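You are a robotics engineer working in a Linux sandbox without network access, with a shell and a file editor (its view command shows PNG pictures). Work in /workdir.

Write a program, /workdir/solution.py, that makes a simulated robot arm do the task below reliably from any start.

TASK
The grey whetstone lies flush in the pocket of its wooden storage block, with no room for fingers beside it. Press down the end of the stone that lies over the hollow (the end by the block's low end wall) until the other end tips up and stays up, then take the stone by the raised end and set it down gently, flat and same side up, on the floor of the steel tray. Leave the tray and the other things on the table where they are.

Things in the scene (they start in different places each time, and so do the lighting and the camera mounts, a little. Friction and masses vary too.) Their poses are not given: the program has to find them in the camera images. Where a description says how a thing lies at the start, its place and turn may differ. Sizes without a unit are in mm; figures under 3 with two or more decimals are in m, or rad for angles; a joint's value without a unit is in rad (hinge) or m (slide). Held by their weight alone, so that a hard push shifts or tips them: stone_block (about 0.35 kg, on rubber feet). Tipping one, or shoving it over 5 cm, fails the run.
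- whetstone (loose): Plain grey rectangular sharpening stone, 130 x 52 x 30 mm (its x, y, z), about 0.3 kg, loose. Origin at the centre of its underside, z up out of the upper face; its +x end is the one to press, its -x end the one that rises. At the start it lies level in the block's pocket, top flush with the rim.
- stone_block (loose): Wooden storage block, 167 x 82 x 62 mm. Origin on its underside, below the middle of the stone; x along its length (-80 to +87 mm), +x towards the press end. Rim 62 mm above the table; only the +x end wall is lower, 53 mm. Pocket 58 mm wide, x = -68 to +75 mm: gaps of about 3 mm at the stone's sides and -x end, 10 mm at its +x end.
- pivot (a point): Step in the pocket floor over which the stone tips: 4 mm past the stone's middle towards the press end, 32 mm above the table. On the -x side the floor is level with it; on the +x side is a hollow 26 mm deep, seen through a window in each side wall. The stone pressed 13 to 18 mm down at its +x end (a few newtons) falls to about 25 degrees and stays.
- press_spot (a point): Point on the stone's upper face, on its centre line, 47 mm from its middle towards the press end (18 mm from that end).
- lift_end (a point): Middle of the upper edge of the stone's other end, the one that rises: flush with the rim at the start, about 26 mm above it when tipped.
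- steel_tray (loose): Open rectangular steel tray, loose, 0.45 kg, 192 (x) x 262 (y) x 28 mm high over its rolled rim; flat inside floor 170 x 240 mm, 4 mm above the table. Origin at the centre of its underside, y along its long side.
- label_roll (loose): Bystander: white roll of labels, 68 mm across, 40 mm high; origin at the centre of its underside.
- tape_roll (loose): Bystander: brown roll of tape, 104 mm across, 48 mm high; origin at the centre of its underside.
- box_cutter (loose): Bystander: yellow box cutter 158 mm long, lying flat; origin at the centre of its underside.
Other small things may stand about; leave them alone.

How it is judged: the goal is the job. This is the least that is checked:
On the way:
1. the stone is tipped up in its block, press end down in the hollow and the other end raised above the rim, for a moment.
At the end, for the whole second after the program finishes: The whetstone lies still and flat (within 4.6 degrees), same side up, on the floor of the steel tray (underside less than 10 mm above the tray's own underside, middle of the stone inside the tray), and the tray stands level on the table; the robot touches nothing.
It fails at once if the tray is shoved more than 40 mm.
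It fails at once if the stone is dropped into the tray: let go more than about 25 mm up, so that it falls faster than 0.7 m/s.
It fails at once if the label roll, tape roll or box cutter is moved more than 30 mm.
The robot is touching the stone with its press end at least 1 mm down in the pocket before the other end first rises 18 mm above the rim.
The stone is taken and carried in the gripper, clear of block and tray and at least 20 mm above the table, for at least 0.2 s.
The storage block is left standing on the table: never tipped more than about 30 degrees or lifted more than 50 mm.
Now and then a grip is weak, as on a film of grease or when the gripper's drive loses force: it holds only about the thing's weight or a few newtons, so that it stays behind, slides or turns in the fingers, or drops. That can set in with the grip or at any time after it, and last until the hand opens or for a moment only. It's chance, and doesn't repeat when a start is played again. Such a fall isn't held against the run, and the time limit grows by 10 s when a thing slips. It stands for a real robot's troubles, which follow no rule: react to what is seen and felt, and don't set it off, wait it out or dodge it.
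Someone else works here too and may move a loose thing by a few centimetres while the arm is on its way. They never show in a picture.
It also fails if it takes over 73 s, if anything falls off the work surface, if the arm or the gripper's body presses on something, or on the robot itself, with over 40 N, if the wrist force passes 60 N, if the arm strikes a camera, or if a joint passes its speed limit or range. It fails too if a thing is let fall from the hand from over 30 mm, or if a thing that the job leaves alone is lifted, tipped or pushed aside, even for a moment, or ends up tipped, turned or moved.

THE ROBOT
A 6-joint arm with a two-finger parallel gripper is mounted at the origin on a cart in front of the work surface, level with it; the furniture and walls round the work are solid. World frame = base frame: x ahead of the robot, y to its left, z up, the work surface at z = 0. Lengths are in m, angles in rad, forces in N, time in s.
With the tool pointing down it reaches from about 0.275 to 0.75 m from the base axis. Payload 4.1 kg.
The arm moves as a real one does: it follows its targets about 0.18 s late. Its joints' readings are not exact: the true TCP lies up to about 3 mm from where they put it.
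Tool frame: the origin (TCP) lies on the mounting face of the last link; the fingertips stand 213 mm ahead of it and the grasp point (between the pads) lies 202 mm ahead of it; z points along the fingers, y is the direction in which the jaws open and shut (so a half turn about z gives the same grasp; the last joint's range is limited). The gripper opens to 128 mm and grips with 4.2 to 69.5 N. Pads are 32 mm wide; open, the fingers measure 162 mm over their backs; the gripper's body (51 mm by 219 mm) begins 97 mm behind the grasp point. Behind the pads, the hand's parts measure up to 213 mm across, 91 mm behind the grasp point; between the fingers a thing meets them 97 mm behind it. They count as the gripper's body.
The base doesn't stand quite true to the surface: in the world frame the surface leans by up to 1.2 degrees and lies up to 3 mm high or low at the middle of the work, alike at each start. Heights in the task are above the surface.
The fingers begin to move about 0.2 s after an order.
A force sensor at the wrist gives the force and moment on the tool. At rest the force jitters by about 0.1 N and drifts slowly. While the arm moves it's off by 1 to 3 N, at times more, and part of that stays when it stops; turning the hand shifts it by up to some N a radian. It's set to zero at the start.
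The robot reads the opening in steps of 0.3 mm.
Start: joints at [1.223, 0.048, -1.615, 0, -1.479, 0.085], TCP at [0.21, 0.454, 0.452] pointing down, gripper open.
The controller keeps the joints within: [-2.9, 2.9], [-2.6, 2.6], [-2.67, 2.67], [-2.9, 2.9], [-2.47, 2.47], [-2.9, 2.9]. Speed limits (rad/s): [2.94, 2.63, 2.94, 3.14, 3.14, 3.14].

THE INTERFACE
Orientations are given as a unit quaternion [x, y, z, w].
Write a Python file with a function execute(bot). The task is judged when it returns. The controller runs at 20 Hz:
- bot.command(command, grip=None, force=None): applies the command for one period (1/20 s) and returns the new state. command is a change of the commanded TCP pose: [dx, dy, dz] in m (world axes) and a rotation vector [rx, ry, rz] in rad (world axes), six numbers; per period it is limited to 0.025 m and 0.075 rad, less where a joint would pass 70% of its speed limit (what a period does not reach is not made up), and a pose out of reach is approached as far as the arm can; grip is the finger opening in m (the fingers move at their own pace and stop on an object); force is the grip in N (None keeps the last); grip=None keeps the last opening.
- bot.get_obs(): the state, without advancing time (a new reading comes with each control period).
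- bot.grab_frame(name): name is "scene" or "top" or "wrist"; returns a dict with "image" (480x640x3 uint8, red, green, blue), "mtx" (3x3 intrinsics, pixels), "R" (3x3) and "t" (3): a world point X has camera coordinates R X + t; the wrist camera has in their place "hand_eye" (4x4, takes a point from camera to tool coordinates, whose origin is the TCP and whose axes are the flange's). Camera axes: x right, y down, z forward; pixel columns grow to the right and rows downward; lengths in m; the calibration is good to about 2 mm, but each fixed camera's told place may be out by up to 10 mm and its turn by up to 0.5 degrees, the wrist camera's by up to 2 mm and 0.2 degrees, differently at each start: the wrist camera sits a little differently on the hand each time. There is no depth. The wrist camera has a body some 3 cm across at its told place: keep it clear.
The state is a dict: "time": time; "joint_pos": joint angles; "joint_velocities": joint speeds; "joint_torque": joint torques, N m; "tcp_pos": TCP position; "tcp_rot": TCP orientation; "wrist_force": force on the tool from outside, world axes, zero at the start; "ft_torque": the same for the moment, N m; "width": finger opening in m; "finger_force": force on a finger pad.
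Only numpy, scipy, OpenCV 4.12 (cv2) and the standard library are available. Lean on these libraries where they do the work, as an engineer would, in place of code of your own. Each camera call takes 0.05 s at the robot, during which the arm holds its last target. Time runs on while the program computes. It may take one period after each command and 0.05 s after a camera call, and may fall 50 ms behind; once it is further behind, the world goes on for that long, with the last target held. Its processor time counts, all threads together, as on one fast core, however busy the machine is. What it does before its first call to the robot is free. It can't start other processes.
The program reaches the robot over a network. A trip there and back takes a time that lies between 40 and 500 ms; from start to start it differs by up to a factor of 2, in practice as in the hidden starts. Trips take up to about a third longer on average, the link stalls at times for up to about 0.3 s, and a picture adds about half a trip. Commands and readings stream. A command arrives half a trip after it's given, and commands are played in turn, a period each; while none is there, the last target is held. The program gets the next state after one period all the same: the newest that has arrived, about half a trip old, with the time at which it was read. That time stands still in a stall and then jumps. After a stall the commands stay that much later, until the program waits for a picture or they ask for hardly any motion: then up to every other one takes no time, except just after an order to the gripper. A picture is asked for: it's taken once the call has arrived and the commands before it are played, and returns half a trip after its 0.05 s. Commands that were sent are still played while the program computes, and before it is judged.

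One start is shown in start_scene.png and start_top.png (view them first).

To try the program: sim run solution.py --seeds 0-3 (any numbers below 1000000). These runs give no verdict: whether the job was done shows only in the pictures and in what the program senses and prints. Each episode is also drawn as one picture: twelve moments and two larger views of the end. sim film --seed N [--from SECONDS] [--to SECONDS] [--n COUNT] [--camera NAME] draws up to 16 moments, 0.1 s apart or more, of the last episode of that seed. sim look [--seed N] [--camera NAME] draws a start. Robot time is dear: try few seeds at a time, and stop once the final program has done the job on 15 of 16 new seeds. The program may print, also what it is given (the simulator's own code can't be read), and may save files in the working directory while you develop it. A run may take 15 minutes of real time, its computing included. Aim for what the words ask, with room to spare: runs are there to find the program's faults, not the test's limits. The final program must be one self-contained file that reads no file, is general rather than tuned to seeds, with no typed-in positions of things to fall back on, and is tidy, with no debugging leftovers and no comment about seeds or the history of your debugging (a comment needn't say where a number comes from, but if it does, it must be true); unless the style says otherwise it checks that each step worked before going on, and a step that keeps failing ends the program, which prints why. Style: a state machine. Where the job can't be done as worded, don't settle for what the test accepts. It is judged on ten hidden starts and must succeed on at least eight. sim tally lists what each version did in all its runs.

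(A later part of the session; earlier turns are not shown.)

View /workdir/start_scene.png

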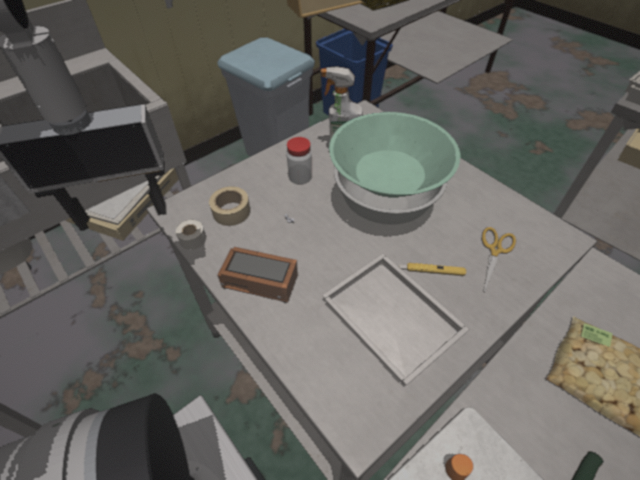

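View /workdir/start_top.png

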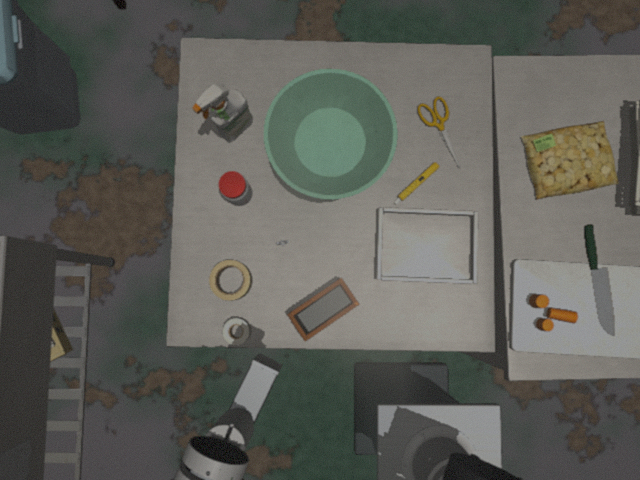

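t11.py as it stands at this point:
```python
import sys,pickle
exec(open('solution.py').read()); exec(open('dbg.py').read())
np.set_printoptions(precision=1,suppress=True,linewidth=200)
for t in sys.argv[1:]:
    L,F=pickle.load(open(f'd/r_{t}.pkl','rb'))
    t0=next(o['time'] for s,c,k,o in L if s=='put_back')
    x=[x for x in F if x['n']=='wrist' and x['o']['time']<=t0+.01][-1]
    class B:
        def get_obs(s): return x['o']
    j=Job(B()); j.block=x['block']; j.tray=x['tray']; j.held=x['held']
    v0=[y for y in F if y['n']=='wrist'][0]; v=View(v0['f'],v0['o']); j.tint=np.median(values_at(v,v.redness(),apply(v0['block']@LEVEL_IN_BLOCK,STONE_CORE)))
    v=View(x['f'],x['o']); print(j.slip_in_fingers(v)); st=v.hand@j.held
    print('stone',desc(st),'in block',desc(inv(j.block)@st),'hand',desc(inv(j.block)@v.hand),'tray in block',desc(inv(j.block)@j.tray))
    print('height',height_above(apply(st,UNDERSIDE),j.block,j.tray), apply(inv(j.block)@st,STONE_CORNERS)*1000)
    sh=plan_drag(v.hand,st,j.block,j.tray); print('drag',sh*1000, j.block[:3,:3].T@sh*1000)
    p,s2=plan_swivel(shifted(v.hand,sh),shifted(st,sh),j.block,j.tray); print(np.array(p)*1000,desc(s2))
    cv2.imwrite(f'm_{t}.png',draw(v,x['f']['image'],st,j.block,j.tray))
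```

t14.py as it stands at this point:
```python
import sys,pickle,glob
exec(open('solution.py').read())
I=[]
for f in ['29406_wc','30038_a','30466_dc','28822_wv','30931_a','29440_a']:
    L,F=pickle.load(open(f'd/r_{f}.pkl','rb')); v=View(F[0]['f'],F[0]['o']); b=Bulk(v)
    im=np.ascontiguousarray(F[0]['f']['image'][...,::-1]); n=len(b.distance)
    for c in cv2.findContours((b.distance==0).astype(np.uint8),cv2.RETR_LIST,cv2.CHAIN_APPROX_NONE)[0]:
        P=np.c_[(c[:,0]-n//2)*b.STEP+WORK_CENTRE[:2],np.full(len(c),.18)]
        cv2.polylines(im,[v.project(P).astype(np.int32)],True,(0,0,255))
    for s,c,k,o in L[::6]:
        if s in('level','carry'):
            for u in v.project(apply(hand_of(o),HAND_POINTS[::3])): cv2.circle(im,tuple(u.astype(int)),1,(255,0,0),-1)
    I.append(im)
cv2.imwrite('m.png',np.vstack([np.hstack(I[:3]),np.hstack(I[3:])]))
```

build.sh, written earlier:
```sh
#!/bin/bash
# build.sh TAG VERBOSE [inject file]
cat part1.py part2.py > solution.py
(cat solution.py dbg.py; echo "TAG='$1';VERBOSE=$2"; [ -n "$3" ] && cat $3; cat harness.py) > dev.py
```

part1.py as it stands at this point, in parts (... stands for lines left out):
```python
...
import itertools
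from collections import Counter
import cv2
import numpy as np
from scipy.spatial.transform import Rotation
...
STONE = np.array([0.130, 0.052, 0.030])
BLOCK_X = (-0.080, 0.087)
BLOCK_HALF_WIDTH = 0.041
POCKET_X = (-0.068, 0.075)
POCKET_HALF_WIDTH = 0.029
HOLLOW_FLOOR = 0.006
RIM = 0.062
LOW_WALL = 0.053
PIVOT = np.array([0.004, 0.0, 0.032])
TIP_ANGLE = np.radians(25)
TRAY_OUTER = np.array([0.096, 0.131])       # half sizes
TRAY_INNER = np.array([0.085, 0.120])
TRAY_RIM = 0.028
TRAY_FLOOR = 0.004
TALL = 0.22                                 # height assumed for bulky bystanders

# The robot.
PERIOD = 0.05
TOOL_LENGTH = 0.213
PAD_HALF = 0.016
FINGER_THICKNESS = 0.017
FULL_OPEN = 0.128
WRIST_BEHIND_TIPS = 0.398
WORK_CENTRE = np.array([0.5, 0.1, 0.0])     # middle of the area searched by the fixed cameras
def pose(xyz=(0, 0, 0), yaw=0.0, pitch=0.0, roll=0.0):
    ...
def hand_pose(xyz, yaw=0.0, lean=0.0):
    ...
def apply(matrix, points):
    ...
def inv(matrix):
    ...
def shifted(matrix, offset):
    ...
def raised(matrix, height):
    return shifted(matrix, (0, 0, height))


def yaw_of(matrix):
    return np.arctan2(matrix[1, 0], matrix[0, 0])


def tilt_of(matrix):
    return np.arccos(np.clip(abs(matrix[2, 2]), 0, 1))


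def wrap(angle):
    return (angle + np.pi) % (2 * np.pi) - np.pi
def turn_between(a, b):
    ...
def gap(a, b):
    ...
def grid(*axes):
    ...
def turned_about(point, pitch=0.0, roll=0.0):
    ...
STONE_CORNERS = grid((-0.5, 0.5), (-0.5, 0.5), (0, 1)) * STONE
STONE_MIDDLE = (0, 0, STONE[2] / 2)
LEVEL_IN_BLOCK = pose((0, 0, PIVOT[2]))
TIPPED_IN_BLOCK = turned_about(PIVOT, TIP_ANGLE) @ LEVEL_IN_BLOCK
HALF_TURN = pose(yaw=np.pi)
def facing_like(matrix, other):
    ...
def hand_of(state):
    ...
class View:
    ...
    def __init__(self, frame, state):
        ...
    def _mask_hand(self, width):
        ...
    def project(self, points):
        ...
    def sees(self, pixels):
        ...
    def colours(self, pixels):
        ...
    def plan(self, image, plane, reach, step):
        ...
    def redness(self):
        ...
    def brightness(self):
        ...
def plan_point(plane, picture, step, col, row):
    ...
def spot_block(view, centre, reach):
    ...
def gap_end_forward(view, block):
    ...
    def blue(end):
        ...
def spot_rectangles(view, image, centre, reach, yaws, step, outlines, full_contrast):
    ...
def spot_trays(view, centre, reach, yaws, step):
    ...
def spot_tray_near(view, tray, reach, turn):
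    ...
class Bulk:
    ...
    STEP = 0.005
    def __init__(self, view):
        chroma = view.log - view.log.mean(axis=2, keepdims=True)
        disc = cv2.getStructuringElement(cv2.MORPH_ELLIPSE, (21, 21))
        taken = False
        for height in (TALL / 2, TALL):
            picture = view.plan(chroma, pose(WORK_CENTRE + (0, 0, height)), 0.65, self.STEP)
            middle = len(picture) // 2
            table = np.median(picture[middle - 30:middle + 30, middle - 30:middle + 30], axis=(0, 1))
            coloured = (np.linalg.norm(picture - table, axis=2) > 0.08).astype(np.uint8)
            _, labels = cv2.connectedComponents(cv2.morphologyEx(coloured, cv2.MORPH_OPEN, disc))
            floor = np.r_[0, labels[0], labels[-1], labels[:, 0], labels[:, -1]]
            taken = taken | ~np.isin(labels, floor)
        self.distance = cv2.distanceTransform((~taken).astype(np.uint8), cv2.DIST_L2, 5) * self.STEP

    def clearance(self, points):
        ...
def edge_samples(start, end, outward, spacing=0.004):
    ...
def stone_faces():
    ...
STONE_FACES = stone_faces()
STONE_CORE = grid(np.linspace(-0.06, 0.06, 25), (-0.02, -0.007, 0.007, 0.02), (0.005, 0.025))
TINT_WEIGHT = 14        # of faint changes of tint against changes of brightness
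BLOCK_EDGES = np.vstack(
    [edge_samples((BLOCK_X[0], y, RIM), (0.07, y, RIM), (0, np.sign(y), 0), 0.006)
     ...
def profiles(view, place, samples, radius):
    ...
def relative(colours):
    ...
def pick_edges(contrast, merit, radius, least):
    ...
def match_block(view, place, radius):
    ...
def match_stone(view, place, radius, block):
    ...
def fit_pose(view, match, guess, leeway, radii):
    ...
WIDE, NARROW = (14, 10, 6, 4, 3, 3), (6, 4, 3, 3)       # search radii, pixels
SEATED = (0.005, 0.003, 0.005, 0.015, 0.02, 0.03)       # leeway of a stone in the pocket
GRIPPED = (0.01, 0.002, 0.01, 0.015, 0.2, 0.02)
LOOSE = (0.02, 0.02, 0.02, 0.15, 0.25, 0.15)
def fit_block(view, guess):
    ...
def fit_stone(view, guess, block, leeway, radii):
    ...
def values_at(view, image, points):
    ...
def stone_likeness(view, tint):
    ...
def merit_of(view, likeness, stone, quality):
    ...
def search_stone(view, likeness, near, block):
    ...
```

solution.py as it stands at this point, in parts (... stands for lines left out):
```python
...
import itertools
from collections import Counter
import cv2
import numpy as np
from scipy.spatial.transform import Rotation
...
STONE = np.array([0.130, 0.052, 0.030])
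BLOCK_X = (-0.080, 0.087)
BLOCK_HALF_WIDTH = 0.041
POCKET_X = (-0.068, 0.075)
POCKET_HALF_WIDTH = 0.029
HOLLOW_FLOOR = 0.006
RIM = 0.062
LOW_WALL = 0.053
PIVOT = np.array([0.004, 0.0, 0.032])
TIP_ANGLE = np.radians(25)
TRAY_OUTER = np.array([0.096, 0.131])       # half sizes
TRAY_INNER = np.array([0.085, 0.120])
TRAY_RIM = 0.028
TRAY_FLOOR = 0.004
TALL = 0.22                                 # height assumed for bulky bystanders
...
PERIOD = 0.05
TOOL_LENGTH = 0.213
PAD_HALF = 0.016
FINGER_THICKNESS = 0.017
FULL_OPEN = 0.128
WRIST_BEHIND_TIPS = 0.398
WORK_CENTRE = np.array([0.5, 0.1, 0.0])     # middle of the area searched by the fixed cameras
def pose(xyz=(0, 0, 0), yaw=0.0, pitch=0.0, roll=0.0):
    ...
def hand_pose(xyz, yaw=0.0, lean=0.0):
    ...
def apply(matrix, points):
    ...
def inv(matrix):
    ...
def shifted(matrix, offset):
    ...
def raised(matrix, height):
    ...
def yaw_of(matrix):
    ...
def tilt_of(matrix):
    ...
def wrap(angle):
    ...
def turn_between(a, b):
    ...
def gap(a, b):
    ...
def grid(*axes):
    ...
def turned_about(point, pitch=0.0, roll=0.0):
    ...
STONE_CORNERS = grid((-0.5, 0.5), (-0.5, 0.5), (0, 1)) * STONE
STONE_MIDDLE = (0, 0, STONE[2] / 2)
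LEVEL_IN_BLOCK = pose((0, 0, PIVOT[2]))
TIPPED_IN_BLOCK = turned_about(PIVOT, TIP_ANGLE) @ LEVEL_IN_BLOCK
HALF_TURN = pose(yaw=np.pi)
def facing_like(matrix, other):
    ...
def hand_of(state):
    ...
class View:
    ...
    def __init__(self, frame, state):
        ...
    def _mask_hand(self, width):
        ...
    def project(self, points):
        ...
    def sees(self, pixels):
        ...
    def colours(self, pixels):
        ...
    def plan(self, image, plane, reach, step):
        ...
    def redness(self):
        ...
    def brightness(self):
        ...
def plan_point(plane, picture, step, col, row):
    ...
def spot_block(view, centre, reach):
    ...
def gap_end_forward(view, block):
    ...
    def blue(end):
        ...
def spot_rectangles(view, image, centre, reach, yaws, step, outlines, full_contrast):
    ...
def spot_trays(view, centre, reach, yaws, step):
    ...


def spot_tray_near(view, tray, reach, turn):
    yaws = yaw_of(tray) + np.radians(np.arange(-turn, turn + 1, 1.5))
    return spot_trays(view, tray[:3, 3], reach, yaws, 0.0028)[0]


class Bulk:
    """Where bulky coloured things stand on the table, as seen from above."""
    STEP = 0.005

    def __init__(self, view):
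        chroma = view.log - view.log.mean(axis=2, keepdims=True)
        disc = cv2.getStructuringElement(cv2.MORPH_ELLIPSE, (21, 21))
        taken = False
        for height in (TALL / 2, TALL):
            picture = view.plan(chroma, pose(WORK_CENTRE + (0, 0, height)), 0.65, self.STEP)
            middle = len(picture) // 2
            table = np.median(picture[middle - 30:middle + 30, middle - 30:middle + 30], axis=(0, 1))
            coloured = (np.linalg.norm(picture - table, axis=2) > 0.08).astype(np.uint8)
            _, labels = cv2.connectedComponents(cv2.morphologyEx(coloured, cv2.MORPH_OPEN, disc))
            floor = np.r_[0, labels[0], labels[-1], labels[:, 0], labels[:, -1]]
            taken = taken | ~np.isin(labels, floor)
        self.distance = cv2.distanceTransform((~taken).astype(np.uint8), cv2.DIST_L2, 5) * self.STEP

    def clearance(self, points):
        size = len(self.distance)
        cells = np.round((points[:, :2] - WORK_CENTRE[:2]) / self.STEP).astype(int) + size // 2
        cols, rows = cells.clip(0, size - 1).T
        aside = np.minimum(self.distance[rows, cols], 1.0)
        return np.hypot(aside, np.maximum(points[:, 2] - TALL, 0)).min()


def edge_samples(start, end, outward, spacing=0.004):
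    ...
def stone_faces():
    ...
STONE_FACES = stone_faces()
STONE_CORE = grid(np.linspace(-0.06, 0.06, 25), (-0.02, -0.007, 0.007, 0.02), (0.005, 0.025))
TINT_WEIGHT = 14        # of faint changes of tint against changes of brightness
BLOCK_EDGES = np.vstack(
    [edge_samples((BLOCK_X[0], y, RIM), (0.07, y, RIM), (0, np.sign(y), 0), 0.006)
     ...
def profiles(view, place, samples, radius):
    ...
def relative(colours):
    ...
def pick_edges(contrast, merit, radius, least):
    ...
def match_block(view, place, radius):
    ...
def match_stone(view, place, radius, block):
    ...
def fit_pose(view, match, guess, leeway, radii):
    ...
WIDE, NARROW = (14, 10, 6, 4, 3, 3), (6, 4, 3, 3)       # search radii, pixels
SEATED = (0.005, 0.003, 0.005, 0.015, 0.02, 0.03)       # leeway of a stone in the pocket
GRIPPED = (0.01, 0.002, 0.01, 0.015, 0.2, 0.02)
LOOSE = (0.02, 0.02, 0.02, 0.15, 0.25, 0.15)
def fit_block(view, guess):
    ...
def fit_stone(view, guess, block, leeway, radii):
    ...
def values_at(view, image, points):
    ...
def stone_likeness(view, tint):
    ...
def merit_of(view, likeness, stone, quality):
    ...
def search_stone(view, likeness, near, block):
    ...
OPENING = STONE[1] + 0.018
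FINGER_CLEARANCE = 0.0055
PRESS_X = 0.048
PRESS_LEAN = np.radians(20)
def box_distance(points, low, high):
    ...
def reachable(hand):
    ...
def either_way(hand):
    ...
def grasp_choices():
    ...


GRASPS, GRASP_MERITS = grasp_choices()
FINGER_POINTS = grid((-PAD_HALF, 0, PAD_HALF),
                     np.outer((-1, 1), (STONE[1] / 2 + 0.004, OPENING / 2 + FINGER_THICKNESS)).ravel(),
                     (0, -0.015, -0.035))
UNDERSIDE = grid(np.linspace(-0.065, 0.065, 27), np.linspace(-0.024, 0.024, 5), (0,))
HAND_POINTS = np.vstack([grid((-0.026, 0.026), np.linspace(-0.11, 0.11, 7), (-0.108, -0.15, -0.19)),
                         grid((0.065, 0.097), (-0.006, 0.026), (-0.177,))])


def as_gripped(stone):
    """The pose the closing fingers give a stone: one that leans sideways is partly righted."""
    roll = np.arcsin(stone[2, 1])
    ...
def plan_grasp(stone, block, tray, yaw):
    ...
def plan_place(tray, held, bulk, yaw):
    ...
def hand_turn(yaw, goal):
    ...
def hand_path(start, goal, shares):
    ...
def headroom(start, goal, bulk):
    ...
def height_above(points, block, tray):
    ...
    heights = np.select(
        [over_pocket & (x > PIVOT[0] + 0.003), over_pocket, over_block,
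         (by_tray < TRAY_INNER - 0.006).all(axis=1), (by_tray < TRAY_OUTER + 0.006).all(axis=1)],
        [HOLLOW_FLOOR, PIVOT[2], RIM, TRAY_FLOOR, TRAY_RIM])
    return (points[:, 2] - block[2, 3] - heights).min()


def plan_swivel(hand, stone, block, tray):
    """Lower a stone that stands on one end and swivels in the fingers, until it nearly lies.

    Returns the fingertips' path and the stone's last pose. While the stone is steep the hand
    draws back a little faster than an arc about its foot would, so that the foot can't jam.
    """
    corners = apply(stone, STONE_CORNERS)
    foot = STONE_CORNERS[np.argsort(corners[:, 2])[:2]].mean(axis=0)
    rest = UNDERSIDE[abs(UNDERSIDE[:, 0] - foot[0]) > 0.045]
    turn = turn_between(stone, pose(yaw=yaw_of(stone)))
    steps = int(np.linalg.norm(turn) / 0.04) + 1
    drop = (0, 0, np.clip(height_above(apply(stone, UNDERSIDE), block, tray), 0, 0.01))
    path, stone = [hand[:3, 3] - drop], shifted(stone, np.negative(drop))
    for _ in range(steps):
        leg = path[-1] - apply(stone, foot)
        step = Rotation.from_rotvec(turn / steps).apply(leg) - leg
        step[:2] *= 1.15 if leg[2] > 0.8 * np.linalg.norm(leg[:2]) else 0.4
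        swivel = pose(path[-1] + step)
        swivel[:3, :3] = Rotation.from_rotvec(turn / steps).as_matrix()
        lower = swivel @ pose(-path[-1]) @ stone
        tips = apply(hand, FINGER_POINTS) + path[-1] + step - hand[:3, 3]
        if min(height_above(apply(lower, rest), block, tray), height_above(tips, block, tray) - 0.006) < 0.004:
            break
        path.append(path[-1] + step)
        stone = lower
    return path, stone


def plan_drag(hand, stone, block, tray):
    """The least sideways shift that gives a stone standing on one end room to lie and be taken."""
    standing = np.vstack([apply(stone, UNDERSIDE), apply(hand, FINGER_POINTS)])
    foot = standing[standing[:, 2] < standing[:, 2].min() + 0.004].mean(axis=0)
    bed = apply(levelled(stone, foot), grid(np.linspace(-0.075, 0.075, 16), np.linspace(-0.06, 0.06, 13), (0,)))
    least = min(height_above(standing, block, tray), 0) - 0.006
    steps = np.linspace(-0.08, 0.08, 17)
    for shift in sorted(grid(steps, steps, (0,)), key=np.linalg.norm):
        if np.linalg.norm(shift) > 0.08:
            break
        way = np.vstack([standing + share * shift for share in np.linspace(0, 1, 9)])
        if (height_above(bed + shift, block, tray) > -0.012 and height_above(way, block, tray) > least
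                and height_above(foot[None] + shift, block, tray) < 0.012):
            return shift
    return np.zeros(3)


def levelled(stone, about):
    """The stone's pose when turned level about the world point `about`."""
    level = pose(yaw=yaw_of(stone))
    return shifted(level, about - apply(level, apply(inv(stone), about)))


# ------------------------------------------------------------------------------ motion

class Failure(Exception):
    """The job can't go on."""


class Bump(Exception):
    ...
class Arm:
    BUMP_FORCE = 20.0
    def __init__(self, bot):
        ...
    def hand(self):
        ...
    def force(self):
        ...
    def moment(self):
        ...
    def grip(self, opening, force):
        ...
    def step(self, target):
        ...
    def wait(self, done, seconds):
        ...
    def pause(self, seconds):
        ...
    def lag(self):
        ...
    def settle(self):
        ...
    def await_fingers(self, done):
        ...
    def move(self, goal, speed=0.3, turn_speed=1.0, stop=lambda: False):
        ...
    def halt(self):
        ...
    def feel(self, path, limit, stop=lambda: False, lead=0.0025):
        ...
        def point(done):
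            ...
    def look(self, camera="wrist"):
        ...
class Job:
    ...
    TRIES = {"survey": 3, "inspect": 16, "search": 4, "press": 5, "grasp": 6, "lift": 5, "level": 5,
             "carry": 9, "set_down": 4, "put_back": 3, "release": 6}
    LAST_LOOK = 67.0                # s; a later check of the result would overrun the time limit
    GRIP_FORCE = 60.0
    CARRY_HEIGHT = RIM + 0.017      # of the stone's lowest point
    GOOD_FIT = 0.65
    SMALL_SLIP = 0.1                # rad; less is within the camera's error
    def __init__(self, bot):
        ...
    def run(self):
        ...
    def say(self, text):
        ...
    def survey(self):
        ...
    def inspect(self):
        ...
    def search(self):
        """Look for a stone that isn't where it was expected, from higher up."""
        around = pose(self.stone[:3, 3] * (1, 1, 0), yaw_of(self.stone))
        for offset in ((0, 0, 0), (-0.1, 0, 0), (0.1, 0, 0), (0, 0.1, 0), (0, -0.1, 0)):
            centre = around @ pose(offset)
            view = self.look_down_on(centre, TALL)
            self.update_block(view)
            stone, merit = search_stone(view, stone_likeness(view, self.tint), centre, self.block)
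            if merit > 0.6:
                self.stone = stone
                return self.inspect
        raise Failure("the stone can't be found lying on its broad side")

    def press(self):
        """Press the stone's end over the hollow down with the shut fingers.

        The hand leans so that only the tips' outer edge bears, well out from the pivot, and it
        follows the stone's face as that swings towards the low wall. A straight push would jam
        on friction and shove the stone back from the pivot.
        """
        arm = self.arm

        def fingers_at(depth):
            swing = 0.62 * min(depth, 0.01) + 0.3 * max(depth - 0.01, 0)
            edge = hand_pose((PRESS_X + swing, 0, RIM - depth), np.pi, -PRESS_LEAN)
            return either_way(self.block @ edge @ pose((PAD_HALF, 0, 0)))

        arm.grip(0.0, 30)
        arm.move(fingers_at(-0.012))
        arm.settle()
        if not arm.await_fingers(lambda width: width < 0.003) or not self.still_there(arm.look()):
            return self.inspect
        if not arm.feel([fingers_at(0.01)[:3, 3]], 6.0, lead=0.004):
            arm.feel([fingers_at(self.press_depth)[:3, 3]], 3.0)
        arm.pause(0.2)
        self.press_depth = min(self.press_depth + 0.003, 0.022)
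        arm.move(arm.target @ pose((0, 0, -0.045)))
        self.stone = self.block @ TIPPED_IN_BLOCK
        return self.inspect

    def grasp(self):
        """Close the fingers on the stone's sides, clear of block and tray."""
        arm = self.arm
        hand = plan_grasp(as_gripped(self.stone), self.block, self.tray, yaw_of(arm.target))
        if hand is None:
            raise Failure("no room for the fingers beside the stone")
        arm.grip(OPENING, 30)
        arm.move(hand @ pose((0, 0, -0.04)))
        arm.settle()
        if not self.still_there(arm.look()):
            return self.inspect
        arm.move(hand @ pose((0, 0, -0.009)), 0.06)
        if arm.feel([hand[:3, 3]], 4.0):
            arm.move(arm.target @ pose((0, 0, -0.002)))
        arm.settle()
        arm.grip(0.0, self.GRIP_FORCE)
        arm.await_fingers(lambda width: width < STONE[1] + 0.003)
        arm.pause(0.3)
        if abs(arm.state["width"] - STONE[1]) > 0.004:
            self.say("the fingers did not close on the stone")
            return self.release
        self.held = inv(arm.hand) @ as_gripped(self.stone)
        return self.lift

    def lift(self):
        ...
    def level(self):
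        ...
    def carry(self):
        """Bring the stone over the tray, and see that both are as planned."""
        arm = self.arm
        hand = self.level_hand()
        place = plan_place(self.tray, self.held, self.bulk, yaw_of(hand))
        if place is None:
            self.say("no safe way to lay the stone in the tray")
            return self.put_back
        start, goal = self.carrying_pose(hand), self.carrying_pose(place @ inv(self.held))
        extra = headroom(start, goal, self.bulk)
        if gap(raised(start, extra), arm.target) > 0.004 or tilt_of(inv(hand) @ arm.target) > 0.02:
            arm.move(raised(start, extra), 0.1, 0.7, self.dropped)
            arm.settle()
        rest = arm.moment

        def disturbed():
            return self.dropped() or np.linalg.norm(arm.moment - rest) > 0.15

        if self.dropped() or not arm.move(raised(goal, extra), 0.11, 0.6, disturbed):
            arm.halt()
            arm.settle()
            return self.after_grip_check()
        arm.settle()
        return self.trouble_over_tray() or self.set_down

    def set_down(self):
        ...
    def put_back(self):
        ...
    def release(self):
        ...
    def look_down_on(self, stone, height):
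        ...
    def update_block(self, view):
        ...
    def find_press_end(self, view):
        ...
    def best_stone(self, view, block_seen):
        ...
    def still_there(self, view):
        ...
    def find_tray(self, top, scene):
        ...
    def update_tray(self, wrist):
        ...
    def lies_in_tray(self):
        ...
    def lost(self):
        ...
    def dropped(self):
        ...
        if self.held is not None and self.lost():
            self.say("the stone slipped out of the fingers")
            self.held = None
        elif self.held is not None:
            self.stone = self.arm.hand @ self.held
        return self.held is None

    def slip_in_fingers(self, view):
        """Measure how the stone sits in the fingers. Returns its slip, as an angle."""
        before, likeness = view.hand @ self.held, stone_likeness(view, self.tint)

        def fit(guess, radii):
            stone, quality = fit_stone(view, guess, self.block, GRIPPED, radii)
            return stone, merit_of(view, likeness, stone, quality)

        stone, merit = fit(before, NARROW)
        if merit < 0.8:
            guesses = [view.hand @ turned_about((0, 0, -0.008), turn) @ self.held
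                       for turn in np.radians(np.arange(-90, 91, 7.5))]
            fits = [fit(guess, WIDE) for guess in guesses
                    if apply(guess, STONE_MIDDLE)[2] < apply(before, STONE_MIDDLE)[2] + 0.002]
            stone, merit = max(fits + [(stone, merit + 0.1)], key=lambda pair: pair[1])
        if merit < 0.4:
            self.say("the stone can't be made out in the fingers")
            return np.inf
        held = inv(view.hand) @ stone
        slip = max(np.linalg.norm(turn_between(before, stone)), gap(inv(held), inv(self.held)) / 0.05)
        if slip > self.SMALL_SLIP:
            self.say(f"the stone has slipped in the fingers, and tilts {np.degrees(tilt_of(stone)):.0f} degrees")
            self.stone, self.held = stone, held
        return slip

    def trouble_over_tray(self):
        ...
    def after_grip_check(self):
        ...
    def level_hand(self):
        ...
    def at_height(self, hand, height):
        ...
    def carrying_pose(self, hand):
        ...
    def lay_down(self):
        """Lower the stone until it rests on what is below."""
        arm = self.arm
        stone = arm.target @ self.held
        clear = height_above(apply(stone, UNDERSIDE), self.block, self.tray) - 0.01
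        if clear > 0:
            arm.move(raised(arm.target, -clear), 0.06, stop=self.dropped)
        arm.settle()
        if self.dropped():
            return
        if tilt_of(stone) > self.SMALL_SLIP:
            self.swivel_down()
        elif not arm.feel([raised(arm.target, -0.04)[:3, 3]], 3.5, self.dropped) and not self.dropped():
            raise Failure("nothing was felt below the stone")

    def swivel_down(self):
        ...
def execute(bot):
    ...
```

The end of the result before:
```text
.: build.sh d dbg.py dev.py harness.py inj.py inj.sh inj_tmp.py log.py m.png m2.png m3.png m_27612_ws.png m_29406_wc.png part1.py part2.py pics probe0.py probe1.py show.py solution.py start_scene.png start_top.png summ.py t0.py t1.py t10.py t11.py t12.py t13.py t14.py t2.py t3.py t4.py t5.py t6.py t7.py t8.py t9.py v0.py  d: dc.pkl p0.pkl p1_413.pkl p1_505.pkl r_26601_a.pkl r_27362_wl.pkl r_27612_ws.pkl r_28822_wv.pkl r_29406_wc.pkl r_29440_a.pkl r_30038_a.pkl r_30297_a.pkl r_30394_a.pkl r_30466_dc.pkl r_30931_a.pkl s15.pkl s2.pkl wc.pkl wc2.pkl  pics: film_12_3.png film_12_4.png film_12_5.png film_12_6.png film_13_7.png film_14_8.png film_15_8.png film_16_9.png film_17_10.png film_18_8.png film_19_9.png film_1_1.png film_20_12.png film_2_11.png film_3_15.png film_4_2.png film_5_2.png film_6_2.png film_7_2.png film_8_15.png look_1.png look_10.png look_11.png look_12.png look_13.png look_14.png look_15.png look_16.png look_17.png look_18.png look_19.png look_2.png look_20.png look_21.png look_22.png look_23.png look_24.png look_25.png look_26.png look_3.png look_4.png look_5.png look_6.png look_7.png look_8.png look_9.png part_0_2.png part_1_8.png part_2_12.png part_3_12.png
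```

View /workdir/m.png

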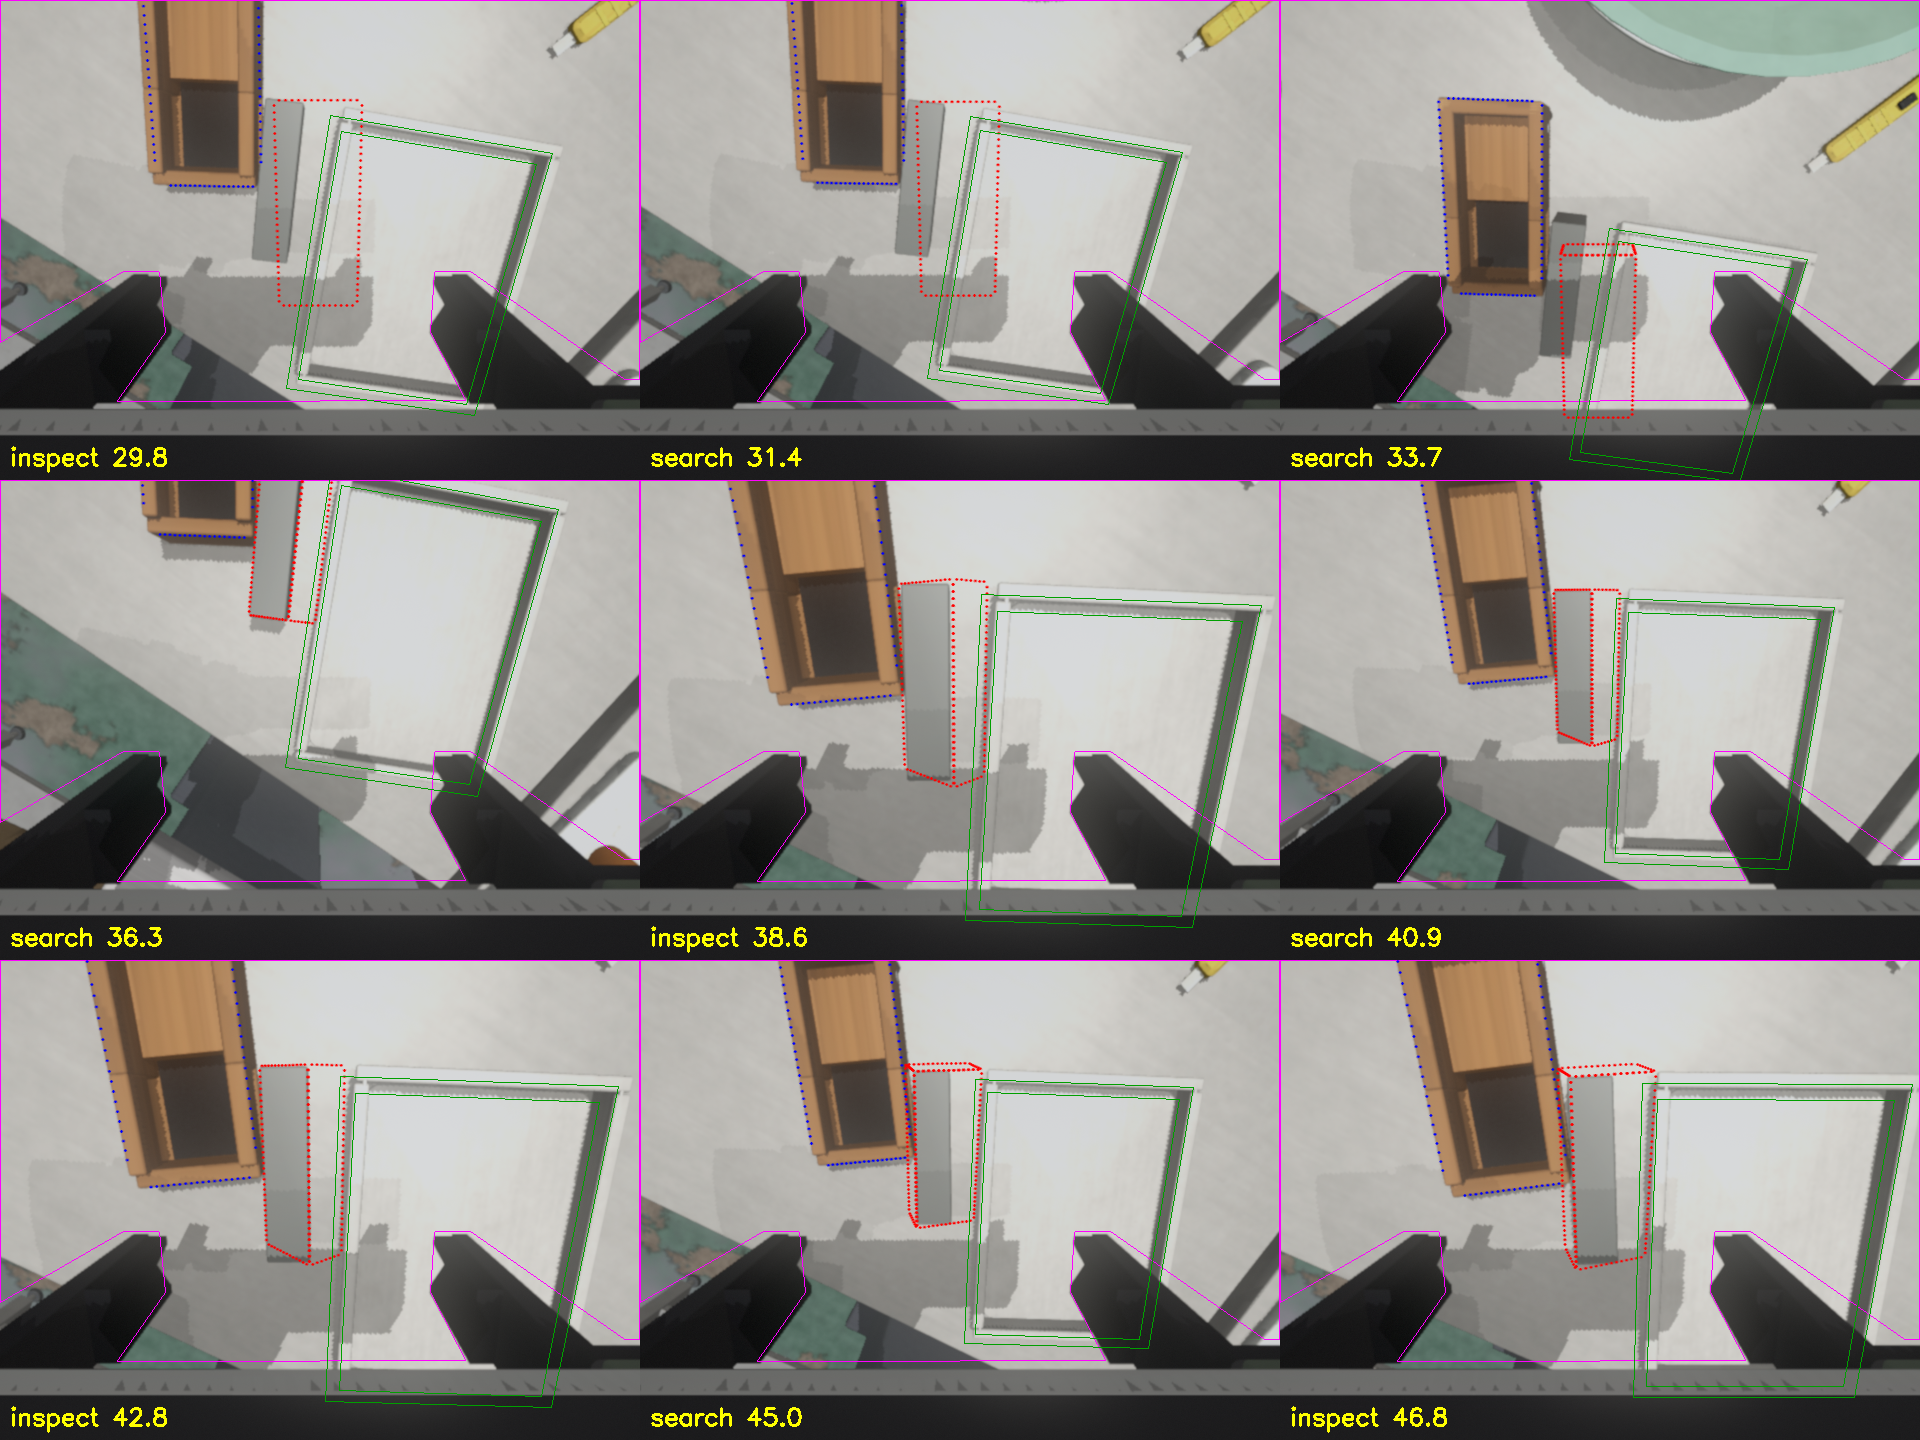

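```bash
cd /workdir && cp part1.py part1.bak && cp part2.py part2.bak && cat > ed.py <<'E'
def rep(f,a,b):
    s=open(f).read(); assert s.count(a)==1,(f,a,s.count(a)); open(f,'w').write(s.replace(a,b))
E
cat > e1.py <<'E'
from ed import rep
rep('part1.py','TALL = 0.22                                 #','TALL = 0.195                                #')
rep('part1.py','''        for height in (TALL / 2, TALL):
''','''        for height, least in itertools.product((TALL / 2, TALL), (0.08, 0.12, 0.16)):
''')
rep('part1.py','axis=2) > 0.08).astype','axis=2) > least).astype')
rep('part1.py','''def tilt_of(matrix):''','''def level_like(stone):
    """The stone's turn once it has swivelled level, upper face up, about its width."""
    return pose(yaw=np.arctan2(-stone[0, 1], stone[1, 1]))


def tilt_of(matrix):''')
rep('part2.py','self.look_down_on(centre, TALL)','self.look_down_on(centre, 0.22)')
rep('part2.py','    level = pose(yaw=yaw_of(stone))\n','    level = level_like(stone)\n')
rep('part2.py','''    corners = apply(stone, STONE_CORNERS)
    foot = STONE_CORNERS[np.argsort(corners[:, 2])[:2]].mean(axis=0)
    rest = UNDERSIDE[abs(UNDERSIDE[:, 0] - foot[0]) > 0.045]
    turn = turn_between(stone, pose(yaw=yaw_of(stone)))
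    steps = int(np.linalg.norm(turn) / 0.04) + 1
    drop = (0, 0, np.clip(height_above(apply(stone, UNDERSIDE), block, tray), 0, 0.01))
''','''    rest = UNDERSIDE[abs(UNDERSIDE[:, 0] - apply(inv(stone), foot_of(stone))[0]) > 0.045]
    turn = turn_between(stone, level_like(stone))
    steps = int(np.linalg.norm(turn) / 0.04) + 1
    drop = (0, 0, np.clip(height_above(apply(stone, HULL), block, tray), 0, 0.01))
''')
rep('part2.py','leg = path[-1] - apply(stone, foot)','leg = path[-1] - foot_of(stone)')
rep('part2.py','''def plan_swivel(''','''def foot_of(stone):
    """The middle of the stone's lowest edge."""
    corners = apply(stone, STONE_CORNERS)
    return corners[np.argsort(corners[:, 2])[:2]].mean(axis=0)


def plan_swivel(''')
rep('part2.py','HAND_POINTS = np','HULL = np.vstack([UNDERSIDE, STONE_CORNERS])\nHAND_POINTS = np')
s=open('part2.py').read()
a=s.index('def plan_drag'); b=s.index('def levelled')
s=s[:a]+'''def plan_drag(hand, stone, block, tray):
    """The least sideways shift that gives a stone standing on one end room to lie and be taken.

    A shift towards the foot counts more, as the foot may jam when it is pushed.
    """
    standing = np.vstack([apply(stone, HULL), apply(hand, FINGER_POINTS)])
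    foot = foot_of(stone)
    lying = levelled(stone, apply(stone, apply(inv(stone), foot) * (1, 1, 0)))
    lying[2, 3] = foot[2]
    grip = apply(inv(stone), hand[:3, 3])[0]
    bed = apply(lying, np.vstack([grid(np.linspace(-0.075, 0.075, 16), np.linspace(-0.032, 0.032, 7), (0,)),
                                  grid(grip + np.linspace(-0.025, 0.025, 6), np.linspace(-0.06, 0.06, 13), (0,))]))
    forward = (foot - lying[:3, 3]) / np.linalg.norm(foot - lying[:3, 3])
    least = min(height_above(standing, block, tray), 0) - 0.006
    steps = np.linspace(-0.12, 0.12, 25)
    for shift in sorted(grid(steps, steps, (0,)), key=lambda way: np.linalg.norm(way) + 2 * max(way @ forward, 0)):
        if height_above(bed + shift, block, tray) > -0.012 and height_above(foot[None] + shift, block, tray) < 0.012:
            way = np.vstack([standing + share * shift for share in np.linspace(0, 1, 13)])
            if height_above(way, block, tray) > least:
                return shift
    return np.zeros(3)


'''+s[b:]
open('part2.py','w').write(s)
rep('part2.py','''                       for turn in np.radians(np.arange(-90, 91, 7.5))]
            fits = [fit(guess, WIDE) for guess in guesses
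                    if apply(guess, STONE_MIDDLE)[2] < apply(before, STONE_MIDDLE)[2] + 0.002]
            stone, merit = max(fits + [(stone, merit + 0.1)], key=lambda pair: pair[1])
''','''                       for turn in np.radians(np.arange(-135, 136, 7.5))]
            fits = [fit(guess, WIDE) for guess in guesses
                    if apply(guess, STONE_MIDDLE)[2] < apply(before, STONE_MIDDLE)[2] + 0.002]
            fits = [pair for pair in fits if foot_of(pair[0])[2] > self.block[2, 3] - 0.012]
            stone, merit = max(fits + [(stone, merit + 0.1)], key=lambda pair: pair[1])
''')
rep('part2.py','''        rest = arm.moment

        def disturbed():
            return self.dropped() or np.linalg.norm(arm.moment - rest) > 0.15

        if self.dropped() or not arm.move(raised(goal, extra), 0.11, 0.6, disturbed):
            arm.halt()
            arm.settle()
            return self.after_grip_check()
        arm.settle()
''','''        if not self.convey(raised(goal, extra)):
            return self.after_grip_check()
''')
rep('part2.py','''        arm = self.arm
        arm.move(self.at_height(arm.target, self.tray[2, 3] + TRAY_RIM + 0.015), 0.12, stop=self.dropped)
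        arm.settle()
''','''        if not self.convey(self.at_height(self.arm.target, self.tray[2, 3] + TRAY_RIM + 0.015)):
            return self.after_grip_check()
''')
rep('part2.py','''    def slip_in_fingers(''','''    def convey(self, goal):
        """Move the level stone; stop, and return False, if it is lost or its moment changes."""
        arm = self.arm
        rest = arm.moment
        steady = not self.dropped() and arm.move(
            goal, 0.11, 0.6, lambda: self.dropped() or np.linalg.norm(arm.moment - rest) > 0.15)
        if not steady:
            arm.halt()
        arm.settle()
        return steady

    def slip_in_fingers(''')
rep('part2.py','clear = height_above(apply(stone, UNDERSIDE)','clear = height_above(apply(stone, HULL)')
E
python3 e1.py && ./build.sh a 0 && python3 t11.py 29406_wc 27612_ws; python3 t14.py
```

View /workdir/m.png

```text
 26.8 s  the stone has slipped in the fingers, and tilts 45 degrees
0.7924987648056042
stone [495.1 220.   45.5] ypr [-174.8   45.4   -0.1] in block [-25.3  75.3  47.1] ypr [11.3 47.1  0.3] hand [-38.2  72.9 101.5] ypr [-169.     8.3  179.7] tray in block [ -8.8 281.5   1. ] ypr [-54.3   0.9  -1.4]
height 2.456745018037667e-05 [[-63.7  41.2  94.6]
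 [-42.1  45.3 115. ]
 [-73.6  92.2  94.8]
 [-52.1  96.3 115.2]
 [ 23.1  58.5  -0.6]
 [ 44.7  62.6  19.8]
 [ 13.2 109.5  -0.4]
 [ 34.7 113.6  20. ]]
drag [ 30. -10.   0.] [-30.8   6.9   0.9]
[[539.8 211.   99.5]
 [544.3 211.4  97. ]
 [548.7 211.8  94.4]
 [552.9 212.3  91.6]
 [557.1 212.6  88.7]
 [561.1 213.   85.6]
 [564.9 213.4  82.4]
 [568.6 213.7  79.1]
 [572.2 214.1  75.6]
 [575.6 214.4  72.1]
 [576.7 214.5  68.4]] [542.3 211.6  24.2] ypr [-174.7   22.7   -0. ]
 31.4 s  the stone has slipped in the fingers, and tilts 31 degrees
0.5483112910478466
stone [477.3  66.9  26. ] ypr [145.7  31.4   0. ] in block [-109.2  175.8   30. ] ypr [ 5.9 33.4  0.3] hand [-129.   175.5   68.5] ypr [-173.9    8.   179.8] tray in block [-95.5 186.3   3.3] ypr [-73.9   0.6  -1.9]
height -0.011639339327734553 [[-160.6  144.3   65.7]
 [-144.2  145.8   90.7]
 [-165.8  196.    65.9]
 [-149.4  197.6   91. ]
 [ -52.6  155.5   -5.8]
 [ -36.2  157.    19.3]
 [ -57.8  207.2   -5.6]
 [ -41.4  208.8   19.5]]
drag [0. 0. 0.] [0. 0. 0.]
[[493.6  53.5  63.8]
 [496.2  51.7  60.8]
 [498.7  50.   57.6]
 [501.1  48.4  54.4]
 [501.8  47.8  51. ]
 [502.6  47.3  47.6]] [480.6  64.6  14.6] ypr [145.7  20.2   0. ]
```

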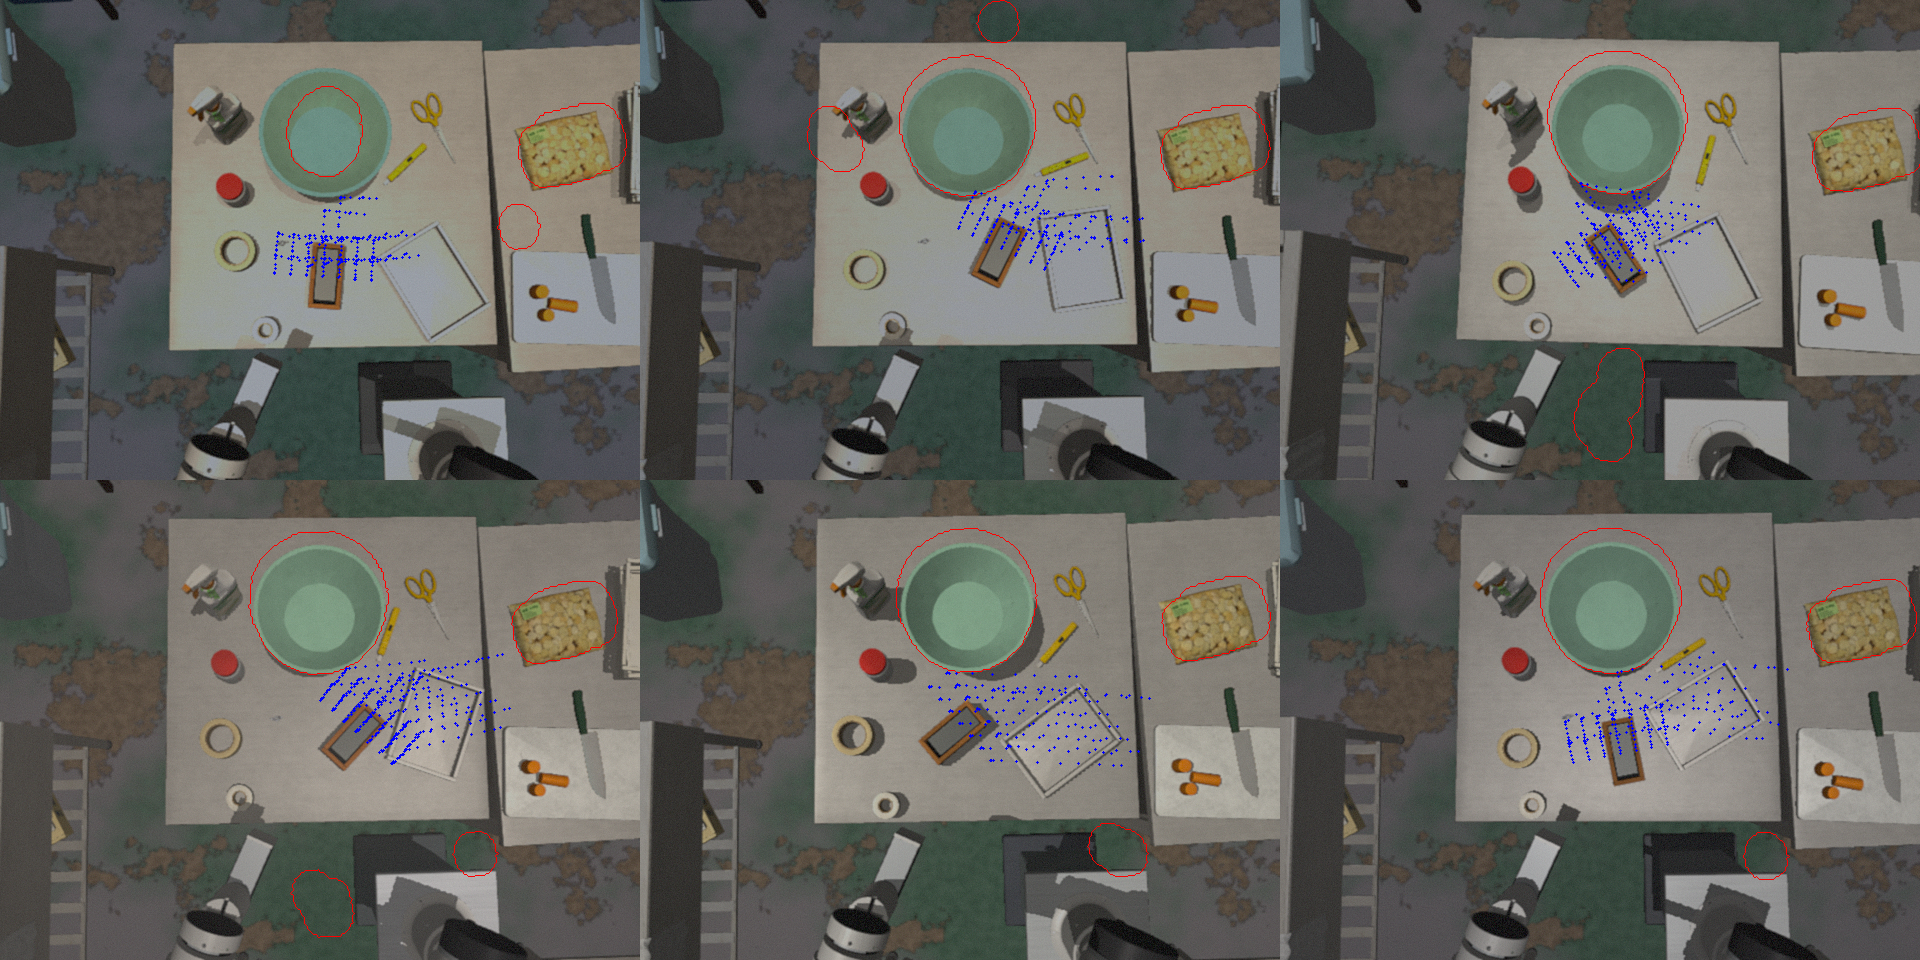

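```bash
cd /workdir && cat > e2.py <<'E'
s=open('part1.py').read()
a=s.index('class Bulk'); b=s.index('    def clearance')
s=s[:a]+'''class Bulk:
    """Where bulky green or blue things stand on the table, as seen from above."""
    STEP = 0.005

    def __init__(self, view):
        channels = np.dstack([view.redness(), view.brightness()])
        disc = cv2.getStructuringElement(cv2.MORPH_ELLIPSE, (21, 21))
        taken = False
        for height in (TALL / 2, TALL):
            picture = view.plan(channels, pose(WORK_CENTRE + (0, 0, height)), 0.65, self.STEP)
            middle = len(picture) // 2
            picture -= np.median(picture[middle - 30:middle + 30, middle - 30:middle + 30], axis=(0, 1))
            unlike_table_or_floor = (picture[..., 0] < -0.06) & (picture[..., 1] > -0.65)
            taken = taken | cv2.morphologyEx(unlike_table_or_floor.astype(np.uint8), cv2.MORPH_OPEN, disc)
        self.distance = cv2.distanceTransform(1 - taken, cv2.DIST_L2, 5) * self.STEP

'''+s[b:]
open('part1.py','w').write(s)
E
python3 e2.py && ./build.sh a 0 && cat > t14.py <<'E'
import sys,pickle,glob
exec(open('solution.py').read())
I=[]
L,F=pickle.load(open('d/r_29406_wc.pkl','rb')); f0=F[0]['f']
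fr=[pickle.load(open(f,'rb'))[1][0]['f'] for f in sorted(glob.glob('d/r_*.pkl'))]
for p in sorted(glob.glob('pics/look_*.png')):
    im=cv2.imread(p)
    print(p,im.shape,end=';')
for f in fr:
    v=View(f,F[0]['o']); b=Bulk(v)
    im=np.ascontiguousarray(f['image'][...,::-1]); n=len(b.distance)
    for c in cv2.findContours((b.distance==0).astype(np.uint8),cv2.RETR_LIST,cv2.CHAIN_APPROX_NONE)[0]:
        P=np.c_[(c[:,0]-n//2)*b.STEP+WORK_CENTRE[:2],np.full(len(c),.18)]
        cv2.polylines(im,[v.project(P).astype(np.int32)],True,(0,0,255),2)
    I.append(cv2.resize(im,(480,360)))
while len(I)%4: I.append(I[0]*0)
cv2.imwrite('m.png',np.vstack([np.hstack(I[i:i+4]) for i in range(0,len(I),4)]))
E
python3 t14.py
```

View /workdir/m.png

```text
pics/look_1.png (480, 640, 3);pics/look_10.png (480, 640, 3);pics/look_11.png (480, 640, 3);pics/look_12.png (480, 640, 3);pics/look_13.png (480, 640, 3);pics/look_14.png (480, 640, 3);pics/look_15.png (480, 640, 3);pics/look_16.png (480, 640, 3);pics/look_17.png (480, 640, 3);pics/look_18.png (480, 640, 3);pics/look_19.png (480, 640, 3);pics/look_2.png (480, 640, 3);pics/look_20.png (480, 640, 3);pics/look_21.png (480, 640, 3);pics/look_22.png (480, 640, 3);pics/look_23.png (480, 640, 3);pics/look_24.png (480, 640, 3);pics/look_25.png (480, 640, 3);pics/look_26.png (480, 640, 3);pics/look_3.png (480, 640, 3);pics/look_4.png (480, 640, 3);pics/look_5.png (480, 640, 3);pics/look_6.png (480, 640, 3);pics/look_7.png (480, 640, 3);pics/look_8.png (480, 640, 3);pics/look_9.png (480, 640, 3);
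```

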